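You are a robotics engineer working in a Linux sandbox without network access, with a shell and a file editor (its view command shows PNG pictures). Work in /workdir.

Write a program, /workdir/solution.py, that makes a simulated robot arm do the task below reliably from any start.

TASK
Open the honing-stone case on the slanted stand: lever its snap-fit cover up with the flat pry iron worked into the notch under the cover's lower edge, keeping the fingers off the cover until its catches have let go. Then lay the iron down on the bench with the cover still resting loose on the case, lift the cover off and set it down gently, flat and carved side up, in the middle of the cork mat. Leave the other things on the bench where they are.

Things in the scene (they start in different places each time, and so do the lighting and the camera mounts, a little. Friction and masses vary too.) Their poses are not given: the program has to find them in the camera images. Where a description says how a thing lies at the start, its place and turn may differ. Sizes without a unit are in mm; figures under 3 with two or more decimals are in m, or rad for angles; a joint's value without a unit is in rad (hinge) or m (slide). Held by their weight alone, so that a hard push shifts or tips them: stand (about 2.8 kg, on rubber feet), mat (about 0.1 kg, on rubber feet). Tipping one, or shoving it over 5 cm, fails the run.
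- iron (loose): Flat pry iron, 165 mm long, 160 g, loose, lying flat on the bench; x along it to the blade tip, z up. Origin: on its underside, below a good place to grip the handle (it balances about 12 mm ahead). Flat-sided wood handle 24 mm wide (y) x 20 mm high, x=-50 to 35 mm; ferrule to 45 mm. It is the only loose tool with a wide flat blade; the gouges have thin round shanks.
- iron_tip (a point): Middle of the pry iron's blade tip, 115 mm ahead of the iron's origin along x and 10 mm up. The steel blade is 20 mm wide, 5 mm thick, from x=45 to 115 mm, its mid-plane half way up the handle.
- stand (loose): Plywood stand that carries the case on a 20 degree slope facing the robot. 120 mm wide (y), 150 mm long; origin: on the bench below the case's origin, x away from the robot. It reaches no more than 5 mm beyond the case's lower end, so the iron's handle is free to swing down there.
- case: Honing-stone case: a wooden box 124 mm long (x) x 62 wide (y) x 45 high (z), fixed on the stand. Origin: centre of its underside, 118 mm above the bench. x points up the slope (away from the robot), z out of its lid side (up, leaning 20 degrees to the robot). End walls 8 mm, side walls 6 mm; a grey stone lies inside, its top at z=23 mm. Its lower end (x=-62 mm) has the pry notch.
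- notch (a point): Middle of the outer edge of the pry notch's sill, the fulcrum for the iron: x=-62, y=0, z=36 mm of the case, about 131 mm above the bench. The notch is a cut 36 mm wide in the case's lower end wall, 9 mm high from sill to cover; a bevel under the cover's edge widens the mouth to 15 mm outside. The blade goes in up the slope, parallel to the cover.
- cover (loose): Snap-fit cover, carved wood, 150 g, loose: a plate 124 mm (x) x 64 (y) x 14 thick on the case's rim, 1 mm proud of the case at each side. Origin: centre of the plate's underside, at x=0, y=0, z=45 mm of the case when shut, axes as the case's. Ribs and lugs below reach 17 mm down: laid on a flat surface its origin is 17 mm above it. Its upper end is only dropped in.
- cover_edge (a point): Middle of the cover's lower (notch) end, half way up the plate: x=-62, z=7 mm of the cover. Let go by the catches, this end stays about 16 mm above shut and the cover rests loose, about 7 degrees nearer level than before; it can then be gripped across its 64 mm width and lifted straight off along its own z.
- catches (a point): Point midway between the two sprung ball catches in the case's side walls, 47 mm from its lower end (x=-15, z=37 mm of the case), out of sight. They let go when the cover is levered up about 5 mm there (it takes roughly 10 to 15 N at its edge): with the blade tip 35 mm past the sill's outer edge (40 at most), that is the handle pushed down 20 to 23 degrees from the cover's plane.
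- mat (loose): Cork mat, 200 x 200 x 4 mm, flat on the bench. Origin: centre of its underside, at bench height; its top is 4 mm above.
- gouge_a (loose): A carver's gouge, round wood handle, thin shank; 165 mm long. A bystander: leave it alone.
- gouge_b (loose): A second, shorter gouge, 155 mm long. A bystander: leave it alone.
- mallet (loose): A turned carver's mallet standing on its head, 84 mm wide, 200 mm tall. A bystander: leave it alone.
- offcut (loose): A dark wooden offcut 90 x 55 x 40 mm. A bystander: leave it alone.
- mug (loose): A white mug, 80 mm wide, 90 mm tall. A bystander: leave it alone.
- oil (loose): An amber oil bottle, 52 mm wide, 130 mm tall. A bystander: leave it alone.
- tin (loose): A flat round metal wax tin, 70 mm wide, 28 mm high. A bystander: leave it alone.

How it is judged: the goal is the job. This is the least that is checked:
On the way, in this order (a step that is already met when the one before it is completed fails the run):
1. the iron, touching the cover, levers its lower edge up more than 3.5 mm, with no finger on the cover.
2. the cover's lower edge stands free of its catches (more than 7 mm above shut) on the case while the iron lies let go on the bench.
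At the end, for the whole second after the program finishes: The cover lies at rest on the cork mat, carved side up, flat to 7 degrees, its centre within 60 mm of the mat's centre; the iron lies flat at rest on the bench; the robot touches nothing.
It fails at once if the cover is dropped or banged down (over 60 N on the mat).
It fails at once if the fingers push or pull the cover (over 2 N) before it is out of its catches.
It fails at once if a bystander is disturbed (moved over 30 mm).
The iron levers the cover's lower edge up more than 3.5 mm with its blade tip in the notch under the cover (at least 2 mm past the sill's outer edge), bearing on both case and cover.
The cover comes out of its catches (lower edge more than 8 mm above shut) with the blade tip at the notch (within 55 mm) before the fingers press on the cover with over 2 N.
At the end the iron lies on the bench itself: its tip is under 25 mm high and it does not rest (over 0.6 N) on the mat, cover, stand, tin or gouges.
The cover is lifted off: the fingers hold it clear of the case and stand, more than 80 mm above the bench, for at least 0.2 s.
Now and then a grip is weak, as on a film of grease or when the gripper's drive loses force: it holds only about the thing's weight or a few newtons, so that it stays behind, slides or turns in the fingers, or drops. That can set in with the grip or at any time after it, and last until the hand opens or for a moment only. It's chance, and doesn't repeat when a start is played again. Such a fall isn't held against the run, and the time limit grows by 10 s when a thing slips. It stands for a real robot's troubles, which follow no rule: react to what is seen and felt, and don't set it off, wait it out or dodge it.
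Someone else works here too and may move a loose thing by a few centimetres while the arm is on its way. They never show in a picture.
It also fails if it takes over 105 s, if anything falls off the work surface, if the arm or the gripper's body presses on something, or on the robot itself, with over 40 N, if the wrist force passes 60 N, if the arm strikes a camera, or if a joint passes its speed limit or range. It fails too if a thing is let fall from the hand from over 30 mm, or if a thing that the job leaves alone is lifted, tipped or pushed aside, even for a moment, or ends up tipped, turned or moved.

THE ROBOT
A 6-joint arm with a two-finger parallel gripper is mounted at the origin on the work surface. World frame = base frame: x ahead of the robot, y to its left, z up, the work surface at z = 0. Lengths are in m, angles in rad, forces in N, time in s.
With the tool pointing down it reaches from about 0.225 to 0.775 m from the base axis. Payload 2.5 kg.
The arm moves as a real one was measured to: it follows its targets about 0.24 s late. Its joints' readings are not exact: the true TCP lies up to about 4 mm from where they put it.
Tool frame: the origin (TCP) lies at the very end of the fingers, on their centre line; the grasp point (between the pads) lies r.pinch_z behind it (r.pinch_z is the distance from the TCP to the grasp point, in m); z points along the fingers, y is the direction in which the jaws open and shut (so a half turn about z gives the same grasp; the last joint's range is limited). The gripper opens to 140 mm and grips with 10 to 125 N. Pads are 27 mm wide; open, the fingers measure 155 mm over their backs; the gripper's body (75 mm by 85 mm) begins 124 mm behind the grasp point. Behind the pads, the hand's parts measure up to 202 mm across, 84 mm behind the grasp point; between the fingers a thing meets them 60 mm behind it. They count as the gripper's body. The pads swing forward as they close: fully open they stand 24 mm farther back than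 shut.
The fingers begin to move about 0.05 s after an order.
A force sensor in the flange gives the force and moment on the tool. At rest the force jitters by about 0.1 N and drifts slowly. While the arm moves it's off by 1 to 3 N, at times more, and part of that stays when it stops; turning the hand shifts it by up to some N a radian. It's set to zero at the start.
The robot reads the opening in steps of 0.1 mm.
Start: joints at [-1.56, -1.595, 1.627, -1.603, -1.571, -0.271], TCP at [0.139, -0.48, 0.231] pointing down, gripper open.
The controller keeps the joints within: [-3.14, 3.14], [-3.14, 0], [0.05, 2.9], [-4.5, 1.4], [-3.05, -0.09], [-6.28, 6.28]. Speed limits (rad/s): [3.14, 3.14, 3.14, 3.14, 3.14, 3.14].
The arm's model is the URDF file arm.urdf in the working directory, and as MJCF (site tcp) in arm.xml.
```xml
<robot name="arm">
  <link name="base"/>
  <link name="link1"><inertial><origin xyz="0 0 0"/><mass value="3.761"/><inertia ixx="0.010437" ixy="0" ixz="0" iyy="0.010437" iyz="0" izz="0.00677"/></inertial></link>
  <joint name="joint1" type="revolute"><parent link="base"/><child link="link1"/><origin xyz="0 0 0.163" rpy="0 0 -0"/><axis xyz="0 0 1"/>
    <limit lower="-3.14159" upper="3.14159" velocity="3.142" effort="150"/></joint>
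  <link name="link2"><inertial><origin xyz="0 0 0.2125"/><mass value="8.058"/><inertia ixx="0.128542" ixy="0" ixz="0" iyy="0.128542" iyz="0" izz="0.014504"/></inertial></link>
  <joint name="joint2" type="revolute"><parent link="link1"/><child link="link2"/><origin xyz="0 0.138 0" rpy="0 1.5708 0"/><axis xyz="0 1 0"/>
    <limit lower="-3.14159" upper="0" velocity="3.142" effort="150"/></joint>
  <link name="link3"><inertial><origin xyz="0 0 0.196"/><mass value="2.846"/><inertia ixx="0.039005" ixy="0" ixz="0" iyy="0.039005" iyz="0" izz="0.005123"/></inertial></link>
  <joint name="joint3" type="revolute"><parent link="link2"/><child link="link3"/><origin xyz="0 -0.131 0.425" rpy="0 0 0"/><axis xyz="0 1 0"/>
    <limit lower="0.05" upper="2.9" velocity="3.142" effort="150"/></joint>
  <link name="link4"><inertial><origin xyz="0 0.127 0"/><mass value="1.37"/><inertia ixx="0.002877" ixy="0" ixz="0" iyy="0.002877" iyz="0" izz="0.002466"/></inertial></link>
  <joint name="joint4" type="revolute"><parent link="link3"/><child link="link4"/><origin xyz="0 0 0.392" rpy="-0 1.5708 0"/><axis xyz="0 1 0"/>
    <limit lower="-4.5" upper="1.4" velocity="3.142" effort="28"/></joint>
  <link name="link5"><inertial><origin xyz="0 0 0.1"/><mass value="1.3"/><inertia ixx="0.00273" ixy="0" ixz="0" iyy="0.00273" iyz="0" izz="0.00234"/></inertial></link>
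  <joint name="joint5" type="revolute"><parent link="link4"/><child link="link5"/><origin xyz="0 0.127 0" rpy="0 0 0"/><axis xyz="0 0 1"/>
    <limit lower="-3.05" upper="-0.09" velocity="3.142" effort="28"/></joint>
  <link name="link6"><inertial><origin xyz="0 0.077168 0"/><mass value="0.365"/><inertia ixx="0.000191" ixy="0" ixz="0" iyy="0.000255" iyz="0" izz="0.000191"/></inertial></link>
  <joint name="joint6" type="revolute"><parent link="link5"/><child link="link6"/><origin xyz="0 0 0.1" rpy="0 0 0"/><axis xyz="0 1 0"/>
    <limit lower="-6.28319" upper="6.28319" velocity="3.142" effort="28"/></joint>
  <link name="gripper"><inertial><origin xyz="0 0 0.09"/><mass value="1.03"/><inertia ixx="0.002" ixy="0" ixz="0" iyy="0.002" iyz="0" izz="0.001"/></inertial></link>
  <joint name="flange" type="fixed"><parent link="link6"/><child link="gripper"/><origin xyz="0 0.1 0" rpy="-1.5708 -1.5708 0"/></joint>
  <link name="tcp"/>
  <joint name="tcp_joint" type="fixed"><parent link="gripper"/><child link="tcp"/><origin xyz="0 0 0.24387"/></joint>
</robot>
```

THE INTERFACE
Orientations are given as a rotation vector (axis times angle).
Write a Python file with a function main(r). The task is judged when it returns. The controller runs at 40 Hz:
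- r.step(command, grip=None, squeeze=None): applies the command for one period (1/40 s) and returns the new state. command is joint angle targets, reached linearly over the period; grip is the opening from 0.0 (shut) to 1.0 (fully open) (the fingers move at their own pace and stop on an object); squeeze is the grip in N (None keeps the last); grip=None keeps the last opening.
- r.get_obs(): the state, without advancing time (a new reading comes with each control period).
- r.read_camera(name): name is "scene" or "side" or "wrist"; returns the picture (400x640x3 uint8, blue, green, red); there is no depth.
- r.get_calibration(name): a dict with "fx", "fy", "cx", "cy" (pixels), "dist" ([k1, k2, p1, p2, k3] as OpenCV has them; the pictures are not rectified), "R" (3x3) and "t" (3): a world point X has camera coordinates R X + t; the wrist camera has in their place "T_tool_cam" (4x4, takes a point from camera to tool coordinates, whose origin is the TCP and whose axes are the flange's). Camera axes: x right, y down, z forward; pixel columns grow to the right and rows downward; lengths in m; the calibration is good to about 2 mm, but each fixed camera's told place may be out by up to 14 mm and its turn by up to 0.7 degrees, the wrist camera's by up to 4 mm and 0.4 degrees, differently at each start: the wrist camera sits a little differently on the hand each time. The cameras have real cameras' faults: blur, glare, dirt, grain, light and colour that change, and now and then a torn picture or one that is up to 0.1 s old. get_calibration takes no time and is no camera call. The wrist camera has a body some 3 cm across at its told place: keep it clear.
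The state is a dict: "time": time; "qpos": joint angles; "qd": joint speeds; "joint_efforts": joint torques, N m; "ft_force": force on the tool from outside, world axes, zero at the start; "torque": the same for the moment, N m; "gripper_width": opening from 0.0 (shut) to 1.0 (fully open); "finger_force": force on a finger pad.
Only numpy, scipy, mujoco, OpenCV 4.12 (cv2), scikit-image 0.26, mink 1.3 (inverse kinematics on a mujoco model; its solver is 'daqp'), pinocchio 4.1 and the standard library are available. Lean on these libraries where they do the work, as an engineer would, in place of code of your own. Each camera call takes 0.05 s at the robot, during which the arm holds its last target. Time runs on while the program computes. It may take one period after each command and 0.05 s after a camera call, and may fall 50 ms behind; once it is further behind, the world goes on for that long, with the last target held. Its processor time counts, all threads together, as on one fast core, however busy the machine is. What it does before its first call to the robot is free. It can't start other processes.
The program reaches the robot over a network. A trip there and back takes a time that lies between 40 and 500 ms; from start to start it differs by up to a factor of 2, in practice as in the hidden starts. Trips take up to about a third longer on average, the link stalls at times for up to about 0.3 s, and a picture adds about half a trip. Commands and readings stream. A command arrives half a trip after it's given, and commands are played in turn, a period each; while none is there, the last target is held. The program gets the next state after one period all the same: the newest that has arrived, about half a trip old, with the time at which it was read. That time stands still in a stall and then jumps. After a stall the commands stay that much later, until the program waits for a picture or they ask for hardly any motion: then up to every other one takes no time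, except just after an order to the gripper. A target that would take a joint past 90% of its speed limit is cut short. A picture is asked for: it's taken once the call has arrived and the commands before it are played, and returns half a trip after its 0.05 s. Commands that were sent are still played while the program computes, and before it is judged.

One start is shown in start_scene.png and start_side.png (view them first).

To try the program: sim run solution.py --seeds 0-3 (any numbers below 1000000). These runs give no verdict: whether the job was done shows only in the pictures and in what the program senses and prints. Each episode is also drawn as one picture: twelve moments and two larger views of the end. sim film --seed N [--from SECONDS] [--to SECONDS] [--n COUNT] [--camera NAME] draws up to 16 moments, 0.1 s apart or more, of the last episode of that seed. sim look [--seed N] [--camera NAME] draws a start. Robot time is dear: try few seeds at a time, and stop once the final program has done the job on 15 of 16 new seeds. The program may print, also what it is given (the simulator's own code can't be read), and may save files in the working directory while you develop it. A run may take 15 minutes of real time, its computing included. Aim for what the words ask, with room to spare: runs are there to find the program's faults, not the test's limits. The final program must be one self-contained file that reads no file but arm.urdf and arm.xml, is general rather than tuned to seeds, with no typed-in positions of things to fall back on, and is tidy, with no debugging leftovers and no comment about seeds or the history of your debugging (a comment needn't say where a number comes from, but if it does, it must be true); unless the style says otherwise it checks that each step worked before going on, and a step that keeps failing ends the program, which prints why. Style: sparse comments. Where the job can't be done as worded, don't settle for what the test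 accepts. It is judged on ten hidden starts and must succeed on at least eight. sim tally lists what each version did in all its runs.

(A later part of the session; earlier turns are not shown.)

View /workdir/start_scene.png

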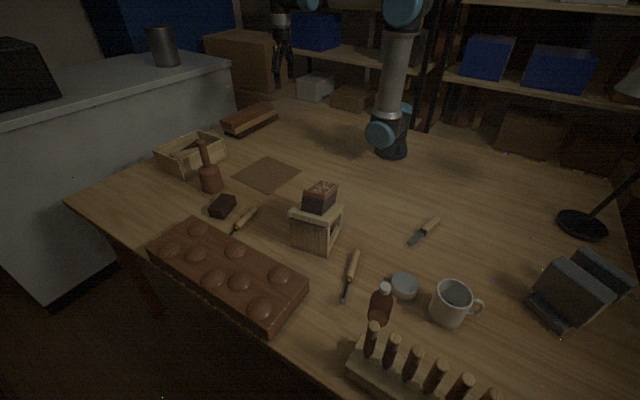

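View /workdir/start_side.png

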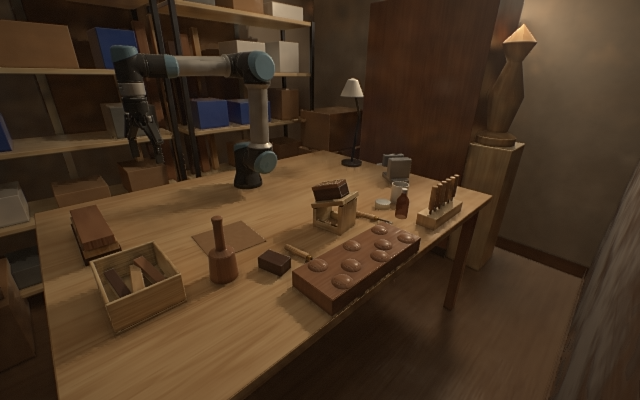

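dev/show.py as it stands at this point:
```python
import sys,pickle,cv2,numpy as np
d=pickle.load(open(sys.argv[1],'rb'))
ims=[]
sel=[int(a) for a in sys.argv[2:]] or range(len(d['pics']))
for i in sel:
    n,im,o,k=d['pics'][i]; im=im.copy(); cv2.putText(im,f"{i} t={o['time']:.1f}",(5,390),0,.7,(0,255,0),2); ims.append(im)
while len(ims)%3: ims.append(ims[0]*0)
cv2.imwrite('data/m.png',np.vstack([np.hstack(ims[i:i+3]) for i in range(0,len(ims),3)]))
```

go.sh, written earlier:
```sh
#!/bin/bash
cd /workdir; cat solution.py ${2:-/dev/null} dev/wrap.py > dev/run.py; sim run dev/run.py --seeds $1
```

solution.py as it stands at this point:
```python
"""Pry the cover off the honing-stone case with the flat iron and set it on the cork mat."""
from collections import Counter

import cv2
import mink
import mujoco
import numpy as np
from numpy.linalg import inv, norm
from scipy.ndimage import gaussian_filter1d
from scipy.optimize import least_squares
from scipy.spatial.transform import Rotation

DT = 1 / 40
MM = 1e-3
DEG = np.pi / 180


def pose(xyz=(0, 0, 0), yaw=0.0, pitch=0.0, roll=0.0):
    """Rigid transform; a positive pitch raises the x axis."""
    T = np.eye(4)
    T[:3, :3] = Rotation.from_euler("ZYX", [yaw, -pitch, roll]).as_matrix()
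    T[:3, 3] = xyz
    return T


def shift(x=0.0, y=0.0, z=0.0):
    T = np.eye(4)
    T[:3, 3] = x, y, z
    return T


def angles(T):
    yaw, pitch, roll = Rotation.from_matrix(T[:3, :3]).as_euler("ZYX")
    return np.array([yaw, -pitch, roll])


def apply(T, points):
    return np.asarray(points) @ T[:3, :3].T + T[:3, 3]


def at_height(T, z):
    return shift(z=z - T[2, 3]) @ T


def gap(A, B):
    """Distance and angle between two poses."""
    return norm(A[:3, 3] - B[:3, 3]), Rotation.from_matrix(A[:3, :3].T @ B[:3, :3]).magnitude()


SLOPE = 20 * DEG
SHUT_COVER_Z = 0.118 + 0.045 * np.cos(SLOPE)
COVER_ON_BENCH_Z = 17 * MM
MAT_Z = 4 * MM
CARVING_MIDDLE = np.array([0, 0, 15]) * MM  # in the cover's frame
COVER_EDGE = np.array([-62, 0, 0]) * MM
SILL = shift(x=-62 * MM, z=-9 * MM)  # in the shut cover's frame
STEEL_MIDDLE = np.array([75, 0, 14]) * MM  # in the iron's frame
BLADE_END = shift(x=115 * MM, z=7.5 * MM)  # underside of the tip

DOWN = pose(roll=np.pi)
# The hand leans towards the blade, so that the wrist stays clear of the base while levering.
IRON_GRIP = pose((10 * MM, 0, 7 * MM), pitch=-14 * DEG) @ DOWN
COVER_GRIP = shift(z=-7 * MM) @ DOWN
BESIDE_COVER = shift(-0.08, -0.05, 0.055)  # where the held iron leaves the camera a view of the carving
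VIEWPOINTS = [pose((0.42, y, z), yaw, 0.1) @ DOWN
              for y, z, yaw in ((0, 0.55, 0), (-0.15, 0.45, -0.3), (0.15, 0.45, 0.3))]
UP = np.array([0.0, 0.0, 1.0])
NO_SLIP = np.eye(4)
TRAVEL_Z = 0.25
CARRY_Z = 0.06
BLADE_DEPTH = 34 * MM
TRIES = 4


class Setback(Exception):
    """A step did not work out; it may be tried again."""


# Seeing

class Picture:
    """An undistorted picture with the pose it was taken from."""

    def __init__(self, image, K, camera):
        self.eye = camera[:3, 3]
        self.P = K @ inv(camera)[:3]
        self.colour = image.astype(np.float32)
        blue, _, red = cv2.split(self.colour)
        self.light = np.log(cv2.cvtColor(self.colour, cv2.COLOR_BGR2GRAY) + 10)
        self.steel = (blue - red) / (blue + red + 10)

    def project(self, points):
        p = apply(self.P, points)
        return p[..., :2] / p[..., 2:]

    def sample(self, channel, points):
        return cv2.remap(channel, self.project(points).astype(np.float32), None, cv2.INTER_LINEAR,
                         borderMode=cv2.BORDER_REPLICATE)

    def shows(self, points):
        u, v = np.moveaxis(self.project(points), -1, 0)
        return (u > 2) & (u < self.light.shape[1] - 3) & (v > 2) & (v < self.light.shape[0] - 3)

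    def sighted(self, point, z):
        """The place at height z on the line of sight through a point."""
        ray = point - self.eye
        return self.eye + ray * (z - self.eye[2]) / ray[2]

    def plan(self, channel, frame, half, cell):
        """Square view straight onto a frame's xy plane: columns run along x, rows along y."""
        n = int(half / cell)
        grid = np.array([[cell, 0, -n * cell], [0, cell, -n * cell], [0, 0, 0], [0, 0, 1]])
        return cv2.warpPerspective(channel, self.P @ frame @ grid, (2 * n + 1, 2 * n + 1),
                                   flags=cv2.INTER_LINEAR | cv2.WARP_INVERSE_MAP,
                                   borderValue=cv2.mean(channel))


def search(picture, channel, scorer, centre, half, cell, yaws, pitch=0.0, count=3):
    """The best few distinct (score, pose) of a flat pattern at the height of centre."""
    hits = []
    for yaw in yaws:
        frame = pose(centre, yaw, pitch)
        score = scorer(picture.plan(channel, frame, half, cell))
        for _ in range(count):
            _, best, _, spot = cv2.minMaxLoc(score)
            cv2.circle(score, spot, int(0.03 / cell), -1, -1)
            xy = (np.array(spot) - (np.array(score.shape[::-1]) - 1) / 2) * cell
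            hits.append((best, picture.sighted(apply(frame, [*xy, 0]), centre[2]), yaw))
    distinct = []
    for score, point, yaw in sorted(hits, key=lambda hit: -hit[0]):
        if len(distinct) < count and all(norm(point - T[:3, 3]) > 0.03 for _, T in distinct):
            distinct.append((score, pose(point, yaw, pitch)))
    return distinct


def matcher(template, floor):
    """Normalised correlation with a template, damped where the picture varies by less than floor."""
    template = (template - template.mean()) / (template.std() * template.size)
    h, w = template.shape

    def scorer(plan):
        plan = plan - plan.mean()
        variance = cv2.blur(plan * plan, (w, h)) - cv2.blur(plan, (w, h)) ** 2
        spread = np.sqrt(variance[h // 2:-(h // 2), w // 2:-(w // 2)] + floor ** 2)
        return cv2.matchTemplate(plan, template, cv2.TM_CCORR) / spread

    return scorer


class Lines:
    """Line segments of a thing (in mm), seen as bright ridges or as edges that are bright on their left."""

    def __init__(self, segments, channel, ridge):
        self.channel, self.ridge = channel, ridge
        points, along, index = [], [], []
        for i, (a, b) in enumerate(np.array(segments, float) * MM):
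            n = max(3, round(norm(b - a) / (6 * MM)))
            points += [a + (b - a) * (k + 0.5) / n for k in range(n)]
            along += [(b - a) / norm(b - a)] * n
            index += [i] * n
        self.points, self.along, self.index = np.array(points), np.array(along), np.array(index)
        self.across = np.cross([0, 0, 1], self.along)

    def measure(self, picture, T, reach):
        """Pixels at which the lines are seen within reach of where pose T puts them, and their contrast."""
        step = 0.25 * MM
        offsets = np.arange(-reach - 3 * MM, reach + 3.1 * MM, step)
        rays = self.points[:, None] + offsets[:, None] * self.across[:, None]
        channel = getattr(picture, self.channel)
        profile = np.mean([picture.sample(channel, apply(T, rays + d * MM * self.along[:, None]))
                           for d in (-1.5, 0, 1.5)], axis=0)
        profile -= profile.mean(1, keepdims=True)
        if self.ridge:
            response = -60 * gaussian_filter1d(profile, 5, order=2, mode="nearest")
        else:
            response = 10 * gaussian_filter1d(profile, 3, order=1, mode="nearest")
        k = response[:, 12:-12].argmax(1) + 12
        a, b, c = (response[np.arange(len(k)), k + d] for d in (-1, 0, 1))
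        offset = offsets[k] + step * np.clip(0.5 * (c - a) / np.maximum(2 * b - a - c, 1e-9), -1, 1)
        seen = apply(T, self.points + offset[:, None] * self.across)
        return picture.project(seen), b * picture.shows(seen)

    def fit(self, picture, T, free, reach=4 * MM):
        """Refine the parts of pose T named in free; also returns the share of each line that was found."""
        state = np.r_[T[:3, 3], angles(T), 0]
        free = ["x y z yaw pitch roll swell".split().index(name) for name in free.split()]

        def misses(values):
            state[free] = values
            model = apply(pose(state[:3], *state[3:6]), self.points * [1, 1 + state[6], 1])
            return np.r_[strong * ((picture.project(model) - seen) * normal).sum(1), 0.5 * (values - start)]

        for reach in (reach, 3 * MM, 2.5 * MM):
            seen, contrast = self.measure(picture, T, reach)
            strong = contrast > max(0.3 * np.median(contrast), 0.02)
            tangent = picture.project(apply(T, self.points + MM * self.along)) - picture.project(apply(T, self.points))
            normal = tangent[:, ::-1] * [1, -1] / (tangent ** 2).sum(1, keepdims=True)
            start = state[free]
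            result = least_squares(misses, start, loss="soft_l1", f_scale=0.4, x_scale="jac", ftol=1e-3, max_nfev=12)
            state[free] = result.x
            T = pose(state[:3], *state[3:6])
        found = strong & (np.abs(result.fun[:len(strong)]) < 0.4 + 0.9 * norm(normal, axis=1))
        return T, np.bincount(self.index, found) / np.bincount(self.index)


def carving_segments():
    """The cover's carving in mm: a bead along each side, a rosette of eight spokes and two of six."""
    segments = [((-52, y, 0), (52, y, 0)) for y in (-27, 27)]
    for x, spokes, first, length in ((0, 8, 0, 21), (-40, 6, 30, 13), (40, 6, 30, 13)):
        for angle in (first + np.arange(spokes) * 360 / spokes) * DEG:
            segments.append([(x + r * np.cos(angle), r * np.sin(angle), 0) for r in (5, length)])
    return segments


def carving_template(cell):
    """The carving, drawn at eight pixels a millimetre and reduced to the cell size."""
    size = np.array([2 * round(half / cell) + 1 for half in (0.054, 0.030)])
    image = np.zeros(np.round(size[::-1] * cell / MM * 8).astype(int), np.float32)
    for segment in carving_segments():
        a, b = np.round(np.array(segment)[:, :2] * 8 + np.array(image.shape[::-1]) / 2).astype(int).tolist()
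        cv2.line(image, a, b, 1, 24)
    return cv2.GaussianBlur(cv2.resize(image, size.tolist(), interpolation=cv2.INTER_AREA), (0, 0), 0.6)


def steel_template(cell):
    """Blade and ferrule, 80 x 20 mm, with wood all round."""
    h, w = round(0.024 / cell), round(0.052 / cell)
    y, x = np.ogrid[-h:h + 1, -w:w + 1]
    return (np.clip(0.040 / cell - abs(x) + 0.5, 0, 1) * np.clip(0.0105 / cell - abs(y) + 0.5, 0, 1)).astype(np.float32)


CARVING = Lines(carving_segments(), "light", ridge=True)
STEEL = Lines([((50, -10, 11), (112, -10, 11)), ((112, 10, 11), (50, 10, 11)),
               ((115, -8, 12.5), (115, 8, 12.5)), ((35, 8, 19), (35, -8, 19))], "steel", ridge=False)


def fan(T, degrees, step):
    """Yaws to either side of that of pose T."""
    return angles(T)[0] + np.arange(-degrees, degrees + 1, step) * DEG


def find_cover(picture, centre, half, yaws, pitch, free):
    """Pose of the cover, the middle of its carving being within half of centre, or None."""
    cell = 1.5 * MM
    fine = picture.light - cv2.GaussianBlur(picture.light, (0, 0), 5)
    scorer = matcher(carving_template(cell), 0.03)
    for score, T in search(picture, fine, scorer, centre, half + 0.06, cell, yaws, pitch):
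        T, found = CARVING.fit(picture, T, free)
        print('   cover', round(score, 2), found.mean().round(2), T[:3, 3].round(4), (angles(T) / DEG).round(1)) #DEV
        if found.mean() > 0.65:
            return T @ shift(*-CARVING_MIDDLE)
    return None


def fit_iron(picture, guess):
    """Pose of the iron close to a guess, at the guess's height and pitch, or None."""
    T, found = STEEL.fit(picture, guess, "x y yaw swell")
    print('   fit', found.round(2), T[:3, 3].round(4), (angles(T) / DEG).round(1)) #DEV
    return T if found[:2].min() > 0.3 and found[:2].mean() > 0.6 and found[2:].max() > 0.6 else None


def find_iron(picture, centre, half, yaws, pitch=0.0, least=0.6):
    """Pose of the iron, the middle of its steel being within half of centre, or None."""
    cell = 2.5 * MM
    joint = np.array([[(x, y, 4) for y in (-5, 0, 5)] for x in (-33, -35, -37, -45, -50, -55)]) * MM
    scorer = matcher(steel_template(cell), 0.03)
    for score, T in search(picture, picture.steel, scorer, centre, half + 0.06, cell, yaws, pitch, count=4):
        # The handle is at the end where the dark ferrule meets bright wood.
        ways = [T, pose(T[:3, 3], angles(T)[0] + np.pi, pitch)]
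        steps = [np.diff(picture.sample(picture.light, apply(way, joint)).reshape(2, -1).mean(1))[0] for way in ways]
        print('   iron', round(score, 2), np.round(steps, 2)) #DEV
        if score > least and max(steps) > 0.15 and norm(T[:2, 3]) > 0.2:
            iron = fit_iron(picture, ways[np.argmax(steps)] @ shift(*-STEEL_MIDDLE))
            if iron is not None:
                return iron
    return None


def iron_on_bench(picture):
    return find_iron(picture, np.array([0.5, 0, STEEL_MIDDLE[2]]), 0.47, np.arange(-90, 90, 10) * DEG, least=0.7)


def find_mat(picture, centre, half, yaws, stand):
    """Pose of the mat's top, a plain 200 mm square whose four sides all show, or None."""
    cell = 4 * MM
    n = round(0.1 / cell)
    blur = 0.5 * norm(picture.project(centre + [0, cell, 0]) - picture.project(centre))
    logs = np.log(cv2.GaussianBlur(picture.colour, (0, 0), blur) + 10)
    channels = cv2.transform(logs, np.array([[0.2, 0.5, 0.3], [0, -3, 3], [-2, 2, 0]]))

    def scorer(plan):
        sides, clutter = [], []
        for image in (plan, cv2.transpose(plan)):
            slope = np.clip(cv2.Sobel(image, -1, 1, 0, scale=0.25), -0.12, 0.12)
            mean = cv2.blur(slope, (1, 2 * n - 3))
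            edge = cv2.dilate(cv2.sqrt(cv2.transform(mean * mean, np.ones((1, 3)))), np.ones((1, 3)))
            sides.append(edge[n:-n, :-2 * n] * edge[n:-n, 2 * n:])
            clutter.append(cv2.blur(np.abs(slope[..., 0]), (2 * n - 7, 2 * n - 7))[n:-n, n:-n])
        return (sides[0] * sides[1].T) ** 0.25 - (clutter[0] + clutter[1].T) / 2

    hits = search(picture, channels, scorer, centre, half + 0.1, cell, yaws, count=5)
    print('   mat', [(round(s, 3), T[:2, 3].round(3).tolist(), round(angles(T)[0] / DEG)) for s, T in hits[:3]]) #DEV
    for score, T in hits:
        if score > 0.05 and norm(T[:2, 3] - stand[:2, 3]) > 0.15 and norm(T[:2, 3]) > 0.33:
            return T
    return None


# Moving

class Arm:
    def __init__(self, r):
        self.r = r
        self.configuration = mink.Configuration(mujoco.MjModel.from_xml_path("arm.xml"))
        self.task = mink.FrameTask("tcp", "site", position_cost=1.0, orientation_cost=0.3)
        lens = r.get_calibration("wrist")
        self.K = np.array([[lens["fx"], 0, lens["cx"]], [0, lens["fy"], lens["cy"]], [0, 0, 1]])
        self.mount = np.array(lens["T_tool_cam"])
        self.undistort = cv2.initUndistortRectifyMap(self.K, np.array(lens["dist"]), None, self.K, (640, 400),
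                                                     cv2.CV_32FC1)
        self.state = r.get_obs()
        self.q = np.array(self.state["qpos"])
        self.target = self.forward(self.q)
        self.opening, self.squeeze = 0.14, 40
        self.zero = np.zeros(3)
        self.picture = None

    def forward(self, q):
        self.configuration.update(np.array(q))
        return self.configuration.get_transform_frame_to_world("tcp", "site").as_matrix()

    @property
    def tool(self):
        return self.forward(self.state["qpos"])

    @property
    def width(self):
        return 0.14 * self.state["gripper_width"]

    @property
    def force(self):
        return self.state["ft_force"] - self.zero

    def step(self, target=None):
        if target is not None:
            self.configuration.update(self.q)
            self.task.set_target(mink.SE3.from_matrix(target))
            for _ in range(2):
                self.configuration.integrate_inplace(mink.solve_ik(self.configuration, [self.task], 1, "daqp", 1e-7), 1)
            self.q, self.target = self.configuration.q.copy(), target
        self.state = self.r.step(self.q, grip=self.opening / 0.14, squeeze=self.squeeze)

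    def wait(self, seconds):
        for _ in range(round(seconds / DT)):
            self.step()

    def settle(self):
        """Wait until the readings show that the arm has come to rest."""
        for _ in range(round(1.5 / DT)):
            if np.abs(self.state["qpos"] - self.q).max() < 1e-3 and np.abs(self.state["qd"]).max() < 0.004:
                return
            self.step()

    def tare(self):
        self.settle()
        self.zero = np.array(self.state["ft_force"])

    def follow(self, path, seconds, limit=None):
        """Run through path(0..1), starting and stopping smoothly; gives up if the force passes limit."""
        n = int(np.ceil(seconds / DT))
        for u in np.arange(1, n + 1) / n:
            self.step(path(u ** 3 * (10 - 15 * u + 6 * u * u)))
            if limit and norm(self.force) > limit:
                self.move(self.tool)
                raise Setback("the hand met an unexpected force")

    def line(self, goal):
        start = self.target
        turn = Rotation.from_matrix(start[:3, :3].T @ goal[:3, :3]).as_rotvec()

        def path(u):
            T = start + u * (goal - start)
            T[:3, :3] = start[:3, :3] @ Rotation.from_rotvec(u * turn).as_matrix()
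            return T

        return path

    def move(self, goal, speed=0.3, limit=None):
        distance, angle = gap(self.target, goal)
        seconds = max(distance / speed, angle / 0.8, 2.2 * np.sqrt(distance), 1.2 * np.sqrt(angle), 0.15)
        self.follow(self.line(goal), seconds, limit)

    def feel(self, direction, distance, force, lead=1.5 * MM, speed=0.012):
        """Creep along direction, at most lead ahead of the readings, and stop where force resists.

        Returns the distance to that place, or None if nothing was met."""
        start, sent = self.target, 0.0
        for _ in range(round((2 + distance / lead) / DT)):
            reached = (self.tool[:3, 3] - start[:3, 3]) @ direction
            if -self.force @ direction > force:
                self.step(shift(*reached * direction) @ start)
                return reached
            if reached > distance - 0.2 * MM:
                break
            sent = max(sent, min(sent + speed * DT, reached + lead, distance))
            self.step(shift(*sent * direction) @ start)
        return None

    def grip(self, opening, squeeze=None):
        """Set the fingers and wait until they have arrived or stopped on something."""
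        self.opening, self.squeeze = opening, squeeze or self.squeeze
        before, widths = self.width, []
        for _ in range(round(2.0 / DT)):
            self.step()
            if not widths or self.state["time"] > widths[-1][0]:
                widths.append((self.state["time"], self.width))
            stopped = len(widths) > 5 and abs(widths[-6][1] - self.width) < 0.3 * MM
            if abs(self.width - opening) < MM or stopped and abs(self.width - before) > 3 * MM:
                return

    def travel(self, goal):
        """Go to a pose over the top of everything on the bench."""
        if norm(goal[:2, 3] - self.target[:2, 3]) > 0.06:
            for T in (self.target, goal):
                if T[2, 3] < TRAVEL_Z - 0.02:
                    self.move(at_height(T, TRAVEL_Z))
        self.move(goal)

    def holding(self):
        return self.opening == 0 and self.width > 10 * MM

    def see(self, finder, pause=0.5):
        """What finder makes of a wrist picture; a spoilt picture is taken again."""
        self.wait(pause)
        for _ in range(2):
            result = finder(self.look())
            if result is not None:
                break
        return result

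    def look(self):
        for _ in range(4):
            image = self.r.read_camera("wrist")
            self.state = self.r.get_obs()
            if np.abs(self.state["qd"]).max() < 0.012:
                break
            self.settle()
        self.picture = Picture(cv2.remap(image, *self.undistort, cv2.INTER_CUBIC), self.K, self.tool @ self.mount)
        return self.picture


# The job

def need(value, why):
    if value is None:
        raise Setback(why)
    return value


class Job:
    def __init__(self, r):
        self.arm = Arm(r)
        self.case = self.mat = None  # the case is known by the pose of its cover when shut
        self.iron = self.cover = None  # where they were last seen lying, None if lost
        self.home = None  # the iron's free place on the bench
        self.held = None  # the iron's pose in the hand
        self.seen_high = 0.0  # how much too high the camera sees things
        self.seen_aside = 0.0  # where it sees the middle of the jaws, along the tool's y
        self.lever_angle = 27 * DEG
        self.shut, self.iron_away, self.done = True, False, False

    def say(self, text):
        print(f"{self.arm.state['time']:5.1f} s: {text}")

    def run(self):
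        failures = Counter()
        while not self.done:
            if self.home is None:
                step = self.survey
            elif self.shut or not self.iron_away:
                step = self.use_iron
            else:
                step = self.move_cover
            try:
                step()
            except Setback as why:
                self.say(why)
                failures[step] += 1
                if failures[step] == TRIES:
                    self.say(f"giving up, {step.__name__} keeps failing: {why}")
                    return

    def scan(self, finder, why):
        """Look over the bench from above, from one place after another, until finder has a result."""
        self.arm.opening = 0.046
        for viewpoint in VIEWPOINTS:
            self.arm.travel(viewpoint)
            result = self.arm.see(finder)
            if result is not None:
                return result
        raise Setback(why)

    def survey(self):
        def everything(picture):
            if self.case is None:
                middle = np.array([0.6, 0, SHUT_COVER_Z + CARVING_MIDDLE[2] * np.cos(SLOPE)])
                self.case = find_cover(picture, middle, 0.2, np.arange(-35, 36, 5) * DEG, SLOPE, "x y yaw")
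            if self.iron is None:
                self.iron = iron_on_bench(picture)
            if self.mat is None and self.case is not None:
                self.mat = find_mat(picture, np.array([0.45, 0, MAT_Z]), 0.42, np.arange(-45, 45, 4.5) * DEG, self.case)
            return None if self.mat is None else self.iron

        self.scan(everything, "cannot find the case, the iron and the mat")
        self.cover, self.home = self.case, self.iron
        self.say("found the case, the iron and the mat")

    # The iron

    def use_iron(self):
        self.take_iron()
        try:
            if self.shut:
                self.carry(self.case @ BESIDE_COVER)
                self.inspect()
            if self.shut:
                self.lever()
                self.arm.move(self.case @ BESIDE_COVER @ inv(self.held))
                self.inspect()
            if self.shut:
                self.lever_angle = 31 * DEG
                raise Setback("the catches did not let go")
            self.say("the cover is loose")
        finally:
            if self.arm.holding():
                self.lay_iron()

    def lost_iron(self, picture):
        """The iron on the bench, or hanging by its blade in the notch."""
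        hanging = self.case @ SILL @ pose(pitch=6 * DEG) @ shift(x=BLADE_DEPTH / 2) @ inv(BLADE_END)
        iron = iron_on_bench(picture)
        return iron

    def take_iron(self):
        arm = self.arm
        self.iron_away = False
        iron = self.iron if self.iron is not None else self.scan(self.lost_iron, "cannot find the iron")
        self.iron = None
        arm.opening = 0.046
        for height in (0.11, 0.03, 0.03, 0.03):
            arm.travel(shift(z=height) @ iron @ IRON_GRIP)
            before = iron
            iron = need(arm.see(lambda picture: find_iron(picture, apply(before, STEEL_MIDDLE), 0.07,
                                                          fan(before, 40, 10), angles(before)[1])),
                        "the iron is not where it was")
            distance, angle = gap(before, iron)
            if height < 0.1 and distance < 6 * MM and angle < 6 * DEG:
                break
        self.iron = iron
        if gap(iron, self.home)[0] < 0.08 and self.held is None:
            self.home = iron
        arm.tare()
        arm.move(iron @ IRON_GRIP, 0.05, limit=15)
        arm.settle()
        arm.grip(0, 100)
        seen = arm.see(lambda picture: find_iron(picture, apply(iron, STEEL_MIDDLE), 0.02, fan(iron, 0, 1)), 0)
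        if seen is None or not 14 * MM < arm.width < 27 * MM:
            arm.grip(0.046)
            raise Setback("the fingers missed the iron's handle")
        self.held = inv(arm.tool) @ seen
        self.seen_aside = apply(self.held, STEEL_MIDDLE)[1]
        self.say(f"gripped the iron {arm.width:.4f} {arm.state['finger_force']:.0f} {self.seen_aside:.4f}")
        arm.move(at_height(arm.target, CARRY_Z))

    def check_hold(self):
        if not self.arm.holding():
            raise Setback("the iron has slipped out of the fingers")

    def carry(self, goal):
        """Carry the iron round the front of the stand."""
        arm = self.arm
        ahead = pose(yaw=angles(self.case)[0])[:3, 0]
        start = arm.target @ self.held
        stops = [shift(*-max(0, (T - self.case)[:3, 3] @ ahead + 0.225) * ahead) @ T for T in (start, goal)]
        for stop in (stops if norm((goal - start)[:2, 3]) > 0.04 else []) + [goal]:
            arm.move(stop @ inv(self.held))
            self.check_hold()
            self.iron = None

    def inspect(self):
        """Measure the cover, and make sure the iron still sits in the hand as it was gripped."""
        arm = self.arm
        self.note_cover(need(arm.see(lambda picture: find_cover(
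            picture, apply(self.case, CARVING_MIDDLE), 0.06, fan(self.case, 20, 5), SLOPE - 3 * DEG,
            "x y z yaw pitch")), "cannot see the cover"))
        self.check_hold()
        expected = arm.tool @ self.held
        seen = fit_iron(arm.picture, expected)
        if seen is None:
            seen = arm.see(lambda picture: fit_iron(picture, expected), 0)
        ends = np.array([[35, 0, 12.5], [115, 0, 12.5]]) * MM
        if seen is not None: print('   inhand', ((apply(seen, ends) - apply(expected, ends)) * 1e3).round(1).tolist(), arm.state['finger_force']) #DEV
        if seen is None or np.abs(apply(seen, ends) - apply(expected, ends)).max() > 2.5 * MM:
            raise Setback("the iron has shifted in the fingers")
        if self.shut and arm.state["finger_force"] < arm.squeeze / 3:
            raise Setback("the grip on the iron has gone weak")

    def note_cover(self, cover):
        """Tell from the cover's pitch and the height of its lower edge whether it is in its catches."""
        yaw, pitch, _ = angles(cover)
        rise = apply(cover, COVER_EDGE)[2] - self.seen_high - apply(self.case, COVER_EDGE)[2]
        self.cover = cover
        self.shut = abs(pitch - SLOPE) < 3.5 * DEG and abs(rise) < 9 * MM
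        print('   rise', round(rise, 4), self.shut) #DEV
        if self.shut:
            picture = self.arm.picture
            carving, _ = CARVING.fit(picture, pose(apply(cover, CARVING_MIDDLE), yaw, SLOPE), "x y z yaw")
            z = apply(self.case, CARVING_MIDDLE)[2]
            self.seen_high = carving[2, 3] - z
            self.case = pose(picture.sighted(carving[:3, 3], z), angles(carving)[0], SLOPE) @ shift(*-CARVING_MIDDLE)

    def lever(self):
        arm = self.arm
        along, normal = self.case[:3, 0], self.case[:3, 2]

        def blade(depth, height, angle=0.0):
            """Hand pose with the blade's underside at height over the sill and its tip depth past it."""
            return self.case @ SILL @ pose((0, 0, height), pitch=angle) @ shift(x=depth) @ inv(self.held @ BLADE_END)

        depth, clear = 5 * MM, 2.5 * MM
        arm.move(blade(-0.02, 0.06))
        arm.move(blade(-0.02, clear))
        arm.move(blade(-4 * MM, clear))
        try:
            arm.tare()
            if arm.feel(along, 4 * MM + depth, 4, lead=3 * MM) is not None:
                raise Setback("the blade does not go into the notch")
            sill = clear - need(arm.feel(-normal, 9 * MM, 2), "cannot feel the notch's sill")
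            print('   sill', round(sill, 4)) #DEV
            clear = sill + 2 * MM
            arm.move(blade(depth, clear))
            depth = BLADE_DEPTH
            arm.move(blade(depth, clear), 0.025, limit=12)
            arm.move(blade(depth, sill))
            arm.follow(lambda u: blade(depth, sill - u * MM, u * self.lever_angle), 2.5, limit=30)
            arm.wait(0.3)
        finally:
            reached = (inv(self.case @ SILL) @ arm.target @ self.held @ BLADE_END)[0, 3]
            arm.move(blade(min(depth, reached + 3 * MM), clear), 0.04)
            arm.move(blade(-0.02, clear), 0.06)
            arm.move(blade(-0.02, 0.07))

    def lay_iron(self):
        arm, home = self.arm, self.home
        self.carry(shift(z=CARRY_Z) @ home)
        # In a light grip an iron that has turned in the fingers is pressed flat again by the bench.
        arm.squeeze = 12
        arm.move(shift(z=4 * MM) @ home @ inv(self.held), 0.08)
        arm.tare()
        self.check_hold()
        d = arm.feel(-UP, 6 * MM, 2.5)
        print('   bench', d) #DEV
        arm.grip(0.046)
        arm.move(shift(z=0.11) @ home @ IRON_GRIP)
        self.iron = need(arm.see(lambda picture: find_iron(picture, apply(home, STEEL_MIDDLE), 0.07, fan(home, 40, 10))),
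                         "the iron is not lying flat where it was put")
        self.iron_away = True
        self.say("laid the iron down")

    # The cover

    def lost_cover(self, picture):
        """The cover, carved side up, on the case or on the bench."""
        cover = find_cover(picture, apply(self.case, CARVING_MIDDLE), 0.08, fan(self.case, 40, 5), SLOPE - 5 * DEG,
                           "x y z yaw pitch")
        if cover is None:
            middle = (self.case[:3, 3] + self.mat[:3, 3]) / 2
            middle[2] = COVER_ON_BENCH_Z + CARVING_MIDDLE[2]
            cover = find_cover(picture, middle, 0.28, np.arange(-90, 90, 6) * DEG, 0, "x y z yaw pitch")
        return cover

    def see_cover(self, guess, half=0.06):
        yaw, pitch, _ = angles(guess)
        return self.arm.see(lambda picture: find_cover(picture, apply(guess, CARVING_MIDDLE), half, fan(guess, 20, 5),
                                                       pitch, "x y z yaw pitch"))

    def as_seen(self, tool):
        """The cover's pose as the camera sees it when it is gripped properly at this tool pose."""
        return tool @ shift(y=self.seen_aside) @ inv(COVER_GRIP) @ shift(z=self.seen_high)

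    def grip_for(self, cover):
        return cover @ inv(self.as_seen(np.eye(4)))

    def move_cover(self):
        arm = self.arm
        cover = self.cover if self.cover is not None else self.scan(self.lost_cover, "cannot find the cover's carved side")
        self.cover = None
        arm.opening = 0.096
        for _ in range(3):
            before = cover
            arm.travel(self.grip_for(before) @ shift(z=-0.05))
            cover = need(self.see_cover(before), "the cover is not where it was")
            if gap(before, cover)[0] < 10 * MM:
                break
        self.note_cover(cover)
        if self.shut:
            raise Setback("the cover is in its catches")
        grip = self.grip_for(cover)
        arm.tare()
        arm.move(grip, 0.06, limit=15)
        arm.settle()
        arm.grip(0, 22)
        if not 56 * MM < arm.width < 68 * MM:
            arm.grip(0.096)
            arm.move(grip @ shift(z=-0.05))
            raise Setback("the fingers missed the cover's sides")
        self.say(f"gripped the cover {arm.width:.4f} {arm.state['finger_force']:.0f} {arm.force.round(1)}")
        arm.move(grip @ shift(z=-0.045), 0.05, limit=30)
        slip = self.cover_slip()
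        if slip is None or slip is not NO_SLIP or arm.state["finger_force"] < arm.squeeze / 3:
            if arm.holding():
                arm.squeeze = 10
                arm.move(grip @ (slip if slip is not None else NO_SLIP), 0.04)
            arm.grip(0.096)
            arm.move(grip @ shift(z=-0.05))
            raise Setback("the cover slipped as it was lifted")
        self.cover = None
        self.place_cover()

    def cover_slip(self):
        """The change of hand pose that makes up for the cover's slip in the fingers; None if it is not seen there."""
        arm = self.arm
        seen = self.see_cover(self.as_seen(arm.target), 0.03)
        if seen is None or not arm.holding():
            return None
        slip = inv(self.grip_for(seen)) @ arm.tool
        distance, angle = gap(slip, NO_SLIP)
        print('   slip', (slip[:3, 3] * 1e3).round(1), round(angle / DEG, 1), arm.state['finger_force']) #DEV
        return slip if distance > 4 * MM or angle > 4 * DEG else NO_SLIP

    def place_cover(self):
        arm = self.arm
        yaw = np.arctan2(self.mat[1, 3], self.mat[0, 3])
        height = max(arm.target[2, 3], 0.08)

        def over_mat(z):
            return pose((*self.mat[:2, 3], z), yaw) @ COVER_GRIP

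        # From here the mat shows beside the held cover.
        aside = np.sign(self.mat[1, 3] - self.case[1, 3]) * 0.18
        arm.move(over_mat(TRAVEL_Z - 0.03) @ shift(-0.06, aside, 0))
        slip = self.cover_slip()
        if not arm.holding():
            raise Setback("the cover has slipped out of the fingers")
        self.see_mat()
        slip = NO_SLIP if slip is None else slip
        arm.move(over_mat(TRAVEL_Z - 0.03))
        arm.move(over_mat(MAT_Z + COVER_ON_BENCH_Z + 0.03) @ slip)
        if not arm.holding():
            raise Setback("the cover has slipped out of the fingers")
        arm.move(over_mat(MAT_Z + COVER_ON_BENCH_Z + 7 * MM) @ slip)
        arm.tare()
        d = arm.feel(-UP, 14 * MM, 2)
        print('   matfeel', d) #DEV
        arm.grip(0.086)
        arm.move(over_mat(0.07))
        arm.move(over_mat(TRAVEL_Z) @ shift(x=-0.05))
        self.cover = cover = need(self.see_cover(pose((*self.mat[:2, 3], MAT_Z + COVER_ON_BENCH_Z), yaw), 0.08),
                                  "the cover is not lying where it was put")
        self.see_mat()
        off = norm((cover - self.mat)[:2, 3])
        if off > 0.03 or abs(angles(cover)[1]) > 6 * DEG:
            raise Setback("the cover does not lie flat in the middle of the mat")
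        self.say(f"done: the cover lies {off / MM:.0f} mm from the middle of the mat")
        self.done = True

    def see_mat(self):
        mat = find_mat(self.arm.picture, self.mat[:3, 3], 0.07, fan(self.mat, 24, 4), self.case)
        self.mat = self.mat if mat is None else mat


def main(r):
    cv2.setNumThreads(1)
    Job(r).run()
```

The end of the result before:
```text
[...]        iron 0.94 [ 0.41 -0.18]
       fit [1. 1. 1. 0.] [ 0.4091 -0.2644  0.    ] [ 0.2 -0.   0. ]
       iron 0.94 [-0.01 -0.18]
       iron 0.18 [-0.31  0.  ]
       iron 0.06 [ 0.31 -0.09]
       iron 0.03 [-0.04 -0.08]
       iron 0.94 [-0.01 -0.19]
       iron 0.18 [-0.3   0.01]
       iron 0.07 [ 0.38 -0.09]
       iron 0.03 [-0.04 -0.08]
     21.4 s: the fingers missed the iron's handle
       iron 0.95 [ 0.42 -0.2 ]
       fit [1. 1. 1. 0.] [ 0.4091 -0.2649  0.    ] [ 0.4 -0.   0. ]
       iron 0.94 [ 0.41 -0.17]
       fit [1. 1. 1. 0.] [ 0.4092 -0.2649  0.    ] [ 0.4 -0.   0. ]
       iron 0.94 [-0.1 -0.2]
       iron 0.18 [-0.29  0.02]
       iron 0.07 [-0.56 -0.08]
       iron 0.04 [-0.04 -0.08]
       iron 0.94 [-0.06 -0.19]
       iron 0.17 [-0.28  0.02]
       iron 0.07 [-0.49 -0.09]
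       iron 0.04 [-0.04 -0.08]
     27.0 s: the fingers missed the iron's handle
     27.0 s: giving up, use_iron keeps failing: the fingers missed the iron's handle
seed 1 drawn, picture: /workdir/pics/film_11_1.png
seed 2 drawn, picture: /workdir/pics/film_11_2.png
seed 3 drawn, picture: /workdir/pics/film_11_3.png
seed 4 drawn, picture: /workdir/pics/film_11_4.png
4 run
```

```bash
cd /workdir && python3 dev/show.py data/r_218390441.pkl 1 2 3 && python3 -c "
import cv2,numpy as np,pickle
o=[]
for f in ('218390441','218391208','218391316','218390836'):
    d=pickle.load(open(f'data/r_{f}.pkl','rb')); im=d['pics'][3][1][30:260,300:410]; im=cv2.resize(im,None,fx=2.1,fy=2.1,interpolation=2); f=im.astype('f4')
    g=(f[...,0]-f[...,2])/(f[...,0]+f[...,2]+10)
    o+=[im,cv2.cvtColor(np.clip(200+g*350,0,255).astype('u1'),cv2.COLOR_GRAY2BGR)]
o=np.hstack(o); m=cv2.imread('data/m.png'); cv2.imwrite('data/m.png',np.vstack([m[:,:o.shape[1]],o]))"
```

View /workdir/data/m.png

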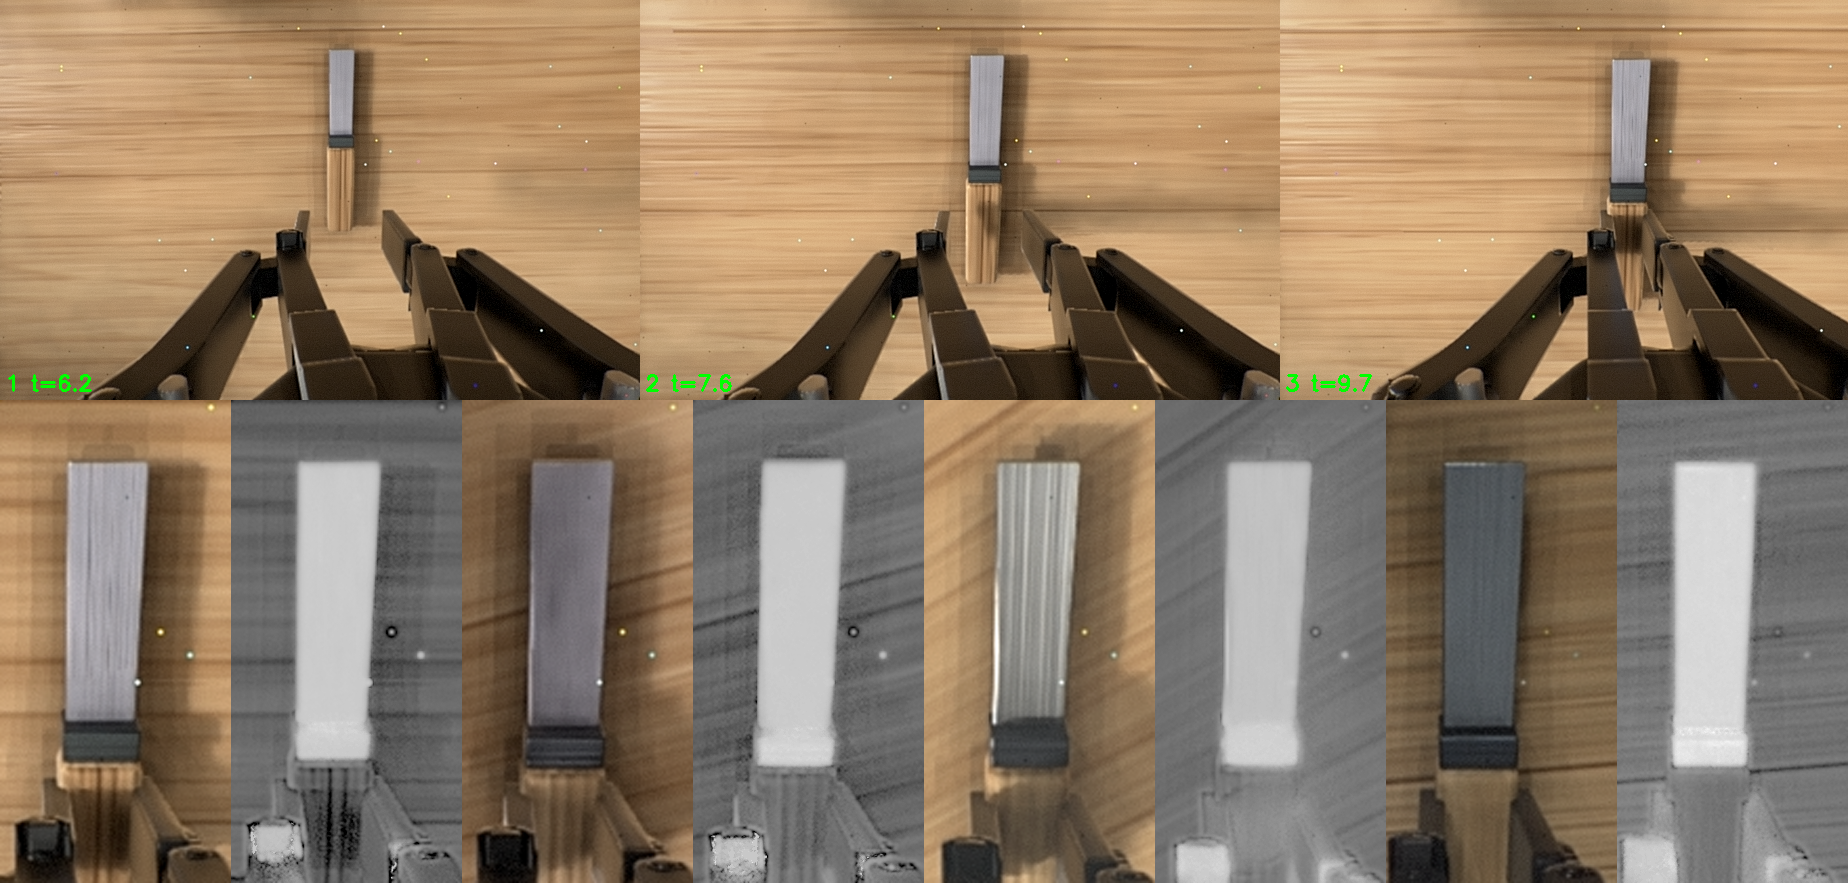

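```bash
cd /workdir && cat > dev/replay.py <<'E'
import sys,pickle,glob; sys.path.insert(0,'.')
from solution import *
np.set_printoptions(precision=2,suppress=True,linewidth=200)
cf=mink.Configuration(mujoco.MjModel.from_xml_path('arm.xml'))
def fk(q): cf.update(np.array(q)); return cf.get_transform_frame_to_world('tcp','site').as_matrix()
def pics(f):
    d=pickle.load(open(f,'rb')); c=d['cal']; K=np.array([[c['fx'],0,c['cx']],[0,c['fy'],c['cy']],[0,0,1]])
    for n,im,o,k in d['pics']:
        T=fk(o['qpos']); yield Picture(cv2.undistort(im,K,c['dist']),K,T@c['T_tool_cam']),T,o
E
cat > dev/t5.py <<'E'
from replay import *
for f in sorted(glob.glob('data/r_2183*.pkl'))+['data/r_217890828.pkl']:
    P=list(pics(f)); T=iron_on_bench(P[0][0])
    T=find_iron(P[1][0],apply(T,STEEL_MIDDLE),.07,fan(T,40,10))
    for p,_,o in P[1:4]:
        T,fo=STEEL.fit(p,T,'x y yaw swell'); seen,con=STEEL.measure(p,T,.004)
        m=apply(T,STEEL.points); n=p.project(m+1e-3*STEEL.across@T[:3,:3].T)-p.project(m)
        e=((seen-p.project(m))*n).sum(1)/(n*n).sum(1)
        print('E',f,np.bincount(STEEL.index,e)/np.bincount(STEEL.index))
E
python3 dev/t5.py | grep ^E
```

```text
E data/r_218390441.pkl [-0.42 -0.42  0.64  1.81]
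E data/r_218390441.pkl [-0.24 -0.24  0.56  1.77]
E data/r_218390441.pkl [-0.15 -0.15  0.53  2.03]
E data/r_218390836.pkl [-0.19 -0.19  0.39  0.41]
E data/r_218390836.pkl [-0.14 -0.14  0.27  0.4 ]
E data/r_218390836.pkl [-0.1 -0.1  0.2  0.3]
E data/r_218391208.pkl [-0.59 -0.59  0.04  0.05]
E data/r_218391208.pkl [-0.47 -0.47  0.11  0.16]
E data/r_218391208.pkl [-0.41 -0.41  0.03  0.04]
E data/r_218391316.pkl [-0.38 -0.38  0.31  0.43]
E data/r_218391316.pkl [-0.35 -0.35  0.28  0.41]
E data/r_218391316.pkl [-0.27 -0.27  0.11  0.16]
E data/r_217890828.pkl [-0.49 -0.49 -0.13 -0.21]
E data/r_217890828.pkl [-0.31 -0.31 -0.06 -0.08]
E data/r_217890828.pkl [-0.33 -0.33 -0.05 -0.07]
```

```bash
cd /workdir && python3 - <<'E'
s=open('solution.py').read()
s=s.replace('''((115, -8, 12.5), (115, 8, 12.5)), ((35, 8, 19), (35, -8, 19))], "steel", ridge=False)''',
'''((115, -8, 12.5), (115, 0, 12.5)), ((115, 0, 12.5), (115, 8, 12.5)),
               ((35, 8, 18), (35, -8, 18))], "steel", ridge=False)''')
a=s.index('def find_iron'); b=s.index('def find_mat')
s=s[:a]+'''def find_steel(picture, centre, half, yaws, pitch, least):
    """Poses of the likeliest matches for blade and ferrule, which look alike from either end."""
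    cell = 2.5 * MM
    hits = search(picture, picture.steel, matcher(steel_template(cell), 0.03), centre, half + 0.06, cell, yaws, pitch, 4)
    print('   steel', [round(s, 2) for s, _ in hits]) #DEV
    return [T for score, T in hits if score > least]


def iron_near(picture, guess):
    """Pose of the iron within a few centimetres of a guess, or None."""
    for T in find_steel(picture, apply(guess, STEEL_MIDDLE), 0.07, fan(guess, 40, 10), angles(guess)[1], 0.6):
        iron = fit_iron(picture, T @ shift(*-STEEL_MIDDLE))
        if iron is not None:
            return iron
    return None


def iron_on_bench(picture):
    """Pose of the iron anywhere on the bench, or None."""
    joint = np.array([[(x, y, 4) for y in (-5, 0, 5)] for x in (-33, -35, -37, -45, -50, -55)]) * MM
    for T in find_steel(picture, np.array([0.5, 0, STEEL_MIDDLE[2]]), 0.47, np.arange(-90, 90, 10) * DEG, 0, 0.7):
        # The handle is at the end where the dark ferrule meets bright wood.
        ways = [T, T @ pose(yaw=np.pi)]
        steps = [np.diff(picture.sample(picture.light, apply(way, joint)).reshape(2, -1).mean(1))[0] for way in ways]
        print('   way', np.round(steps, 2)) #DEV
        if max(steps) > 0.15 and norm(T[:2, 3]) > 0.2:
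            iron = fit_iron(picture, ways[np.argmax(steps)] @ shift(*-STEEL_MIDDLE))
            if iron is not None:
                return iron
    return None


'''+s[b:]
s=s.replace('''need(arm.see(lambda picture: find_iron(picture, apply(before, STEEL_MIDDLE), 0.07,
                                                          fan(before, 40, 10), angles(before)[1])),
                        "the iron is not where it was")''','''need(arm.see(lambda picture: iron_near(picture, before)), "the iron is not where it was")''')
s=s.replace("find_iron(picture, apply(iron, STEEL_MIDDLE), 0.02, fan(iron, 0, 1)), 0)","iron_near(picture, iron), 0)")
s=s.replace('''need(arm.see(lambda picture: find_iron(picture, apply(home, STEEL_MIDDLE), 0.07, fan(home, 40, 10))),
                         "the iron is not lying flat where it was put")''','''need(arm.see(lambda picture: iron_near(picture, home)), "the iron is not lying flat where it was put")''')
open('solution.py','w').write(s)
E
dev/go.sh 4-11 > data/o1.txt; grep -v '^       ' data/o1.txt; grep -E 'sill|bench|matfeel|rise' data/o1.txt | tr -s ' \n' ' '
```

```text
seed 4: ran (49.24 s, 0.28 s of it while the program computed)
  peaks (forces smoothed over 0.04 s; joint_speed as a share of its limit): {'wrist_N': 14.44, 'joint_speed': 0.38}
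  printed:
    log data/r_218622918.pkl
      2.9 s: found the case, the iron and the mat
      9.5 s: gripped the iron 0.0183 99 0.0002
     26.4 s: the cover is loose
     32.9 s: laid the iron down
     38.2 s: gripped the cover 0.0628 26 [-1.  -1.   1.2]
     47.8 s: done: the cover lies 9 mm from the middle of the mat
seed 5: ran (49.73 s, 0.37 s of it while the program computed)
  peaks (forces smoothed over 0.04 s; joint_speed as a share of its limit): {'wrist_N': 21.82, 'joint_speed': 0.48}
  printed:
    log data/r_218623089.pkl
      2.8 s: found the case, the iron and the mat
      9.4 s: gripped the iron 0.0183 99 0.0019
     26.3 s: the cover is loose
     33.1 s: laid the iron down
     38.5 s: gripped the cover 0.0628 26 [-1.3 -1.7  1.2]
     48.3 s: done: the cover lies 3 mm from the middle of the mat
seed 6: ran (51.19 s, 0.25 s of it while the program computed)
  peaks (forces smoothed over 0.04 s; joint_speed as a share of its limit): {'wrist_N': 14.81, 'joint_speed': 0.45}
  printed:
    log data/r_218622946.pkl
      3.3 s: found the case, the iron and the mat
      9.8 s: gripped the iron 0.0183 99 0.0019
     27.0 s: the cover is loose
     33.9 s: laid the iron down
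     39.1 s: gripped the cover 0.0628 26 [-1.4 -2.   2.1]
     49.8 s: done: the cover lies 3 mm from the middle of the mat
seed 7: ran (51.13 s, 0.26 s of it while the program computed)
  peaks (forces smoothed over 0.04 s; joint_speed as a share of its limit): {'wrist_N': 15.75, 'joint_speed': 0.46}
  printed:
    log data/r_218623177.pkl
      2.8 s: found the case, the iron and the mat
      9.3 s: gripped the iron 0.0183 99 -0.0003
     27.2 s: the cover is loose
     34.4 s: laid the iron down
     39.4 s: gripped the cover 0.0628 26 [-1.1 -1.3  1.7]
     49.8 s: done: the cover lies 3 mm from the middle of the mat
seed 8: ran (51.47 s, 0.27 s of it while the program computed)
  peaks (forces smoothed over 0.04 s; joint_speed as a share of its limit): {'wrist_N': 14.82, 'joint_speed': 0.42}; upsets: ['iron was moved 16 mm at 5.3 s']
  printed:
    log data/r_218752043.pkl
      2.8 s: found the case, the iron and the mat
      9.5 s: gripped the iron 0.0183 99 -0.0004
     27.6 s: the cover is loose
     34.2 s: laid the iron down
     39.6 s: gripped the cover 0.0628 26 [-0.9 -1.5  1.7]
     50.0 s: done: the cover lies 1 mm from the middle of the mat
seed 9: ran (52.45 s, 0.25 s of it while the program computed)
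  peaks (forces smoothed over 0.04 s; joint_speed as a share of its limit): {'wrist_N': 19.05, 'joint_speed': 0.45}; upsets: ['iron was moved 22 mm at 5.1 s']
  printed:
    log data/r_218759280.pkl
      2.8 s: found the case, the iron and the mat
      9.2 s: gripped the iron 0.0183 99 0.0026
     29.0 s: the cover is loose
     35.4 s: laid the iron down
     40.7 s: gripped the cover 0.0628 26 [-1.5 -1.4  2. ]
     51.0 s: done: the cover lies 10 mm from the middle of the mat
seed 10: ran (51.07 s, 0.3 s of it while the program computed)
  peaks (forces smoothed over 0.04 s; joint_speed as a share of its limit): {'wrist_N': 13.6, 'joint_speed': 0.38}
  printed:
    log data/r_218761547.pkl
      2.8 s: found the case, the iron and the mat
      9.5 s: gripped the iron 0.0183 99 -0.0024
     26.9 s: the cover is loose
     33.6 s: laid the iron down
     38.9 s: gripped the cover 0.0629 26 [-1.2 -0.7  1.3]
     49.6 s: done: the cover lies 5 mm from the middle of the mat
seed 11: ran (52.57 s, 0.23 s of it while the program computed)
  peaks (forces smoothed over 0.04 s; joint_speed as a share of its limit): {'wrist_N': 15.72, 'joint_speed': 0.43}
  printed:
    log data/r_218763345.pkl
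      2.9 s: found the case, the iron and the mat
      9.7 s: gripped the iron 0.0183 99 0.0023
     27.9 s: the cover is loose
     35.3 s: laid the iron down
     40.4 s: gripped the cover 0.0628 27 [-1.7 -1.6  2. ]
     51.2 s: done: the cover lies 7 mm from the middle of the mat
seed 4 drawn, picture: /workdir/pics/film_19_4.png
seed 5 drawn, picture: /workdir/pics/film_19_5.png
seed 6 drawn, picture: /workdir/pics/film_19_6.png
seed 7 drawn, picture: /workdir/pics/film_19_7.png
seed 8 drawn, picture: /workdir/pics/film_19_8.png
seed 9 drawn, picture: /workdir/pics/film_19_9.png
seed 10 drawn, picture: /workdir/pics/film_19_10.png
seed 11 drawn, picture: /workdir/pics/film_19_11.png
8 run
 rise -0.0011 True sill -0.0002 rise 0.0133 False bench 0.003941253170288872 rise 0.0142 False matfeel 0.0019128501143916114 rise 0.0003 True sill 0.0007 rise 0.0131 False bench 0.003953071624219359 rise 0.014 False matfeel 0.0030217810149298467 rise 0.0047 True sill -0.0008 rise 0.0148 False bench 0.003952138977198302 rise 0.0146 False matfeel 0.005812625112492736 rise 0.0021 True sill -0.0014 rise 0.0145 False bench 0.003981056440400803 rise 0.0146 False matfeel 0.00586711487403661 rise 0.0015 True sill -0.0011 rise 0.014 False bench 0.003954963691597951 rise 0.0145 False matfeel 0.005935809832094779 rise 0.0025 True sill -0.0001 rise 0.0134 False bench 0.0039485046484333125 rise 0.0122 False matfeel 0.005796737055865791 rise -0.0012 True sill -0.0015 rise 0.0149 False bench 0.003943972476759504 rise 0.0139 False matfeel 0.006595923691365784 rise -0.0011 True sill -0.0019 rise 0.0136 False bench 0.003946400958816057 rise 0.014 False matfeel 0.004969548117364702
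```

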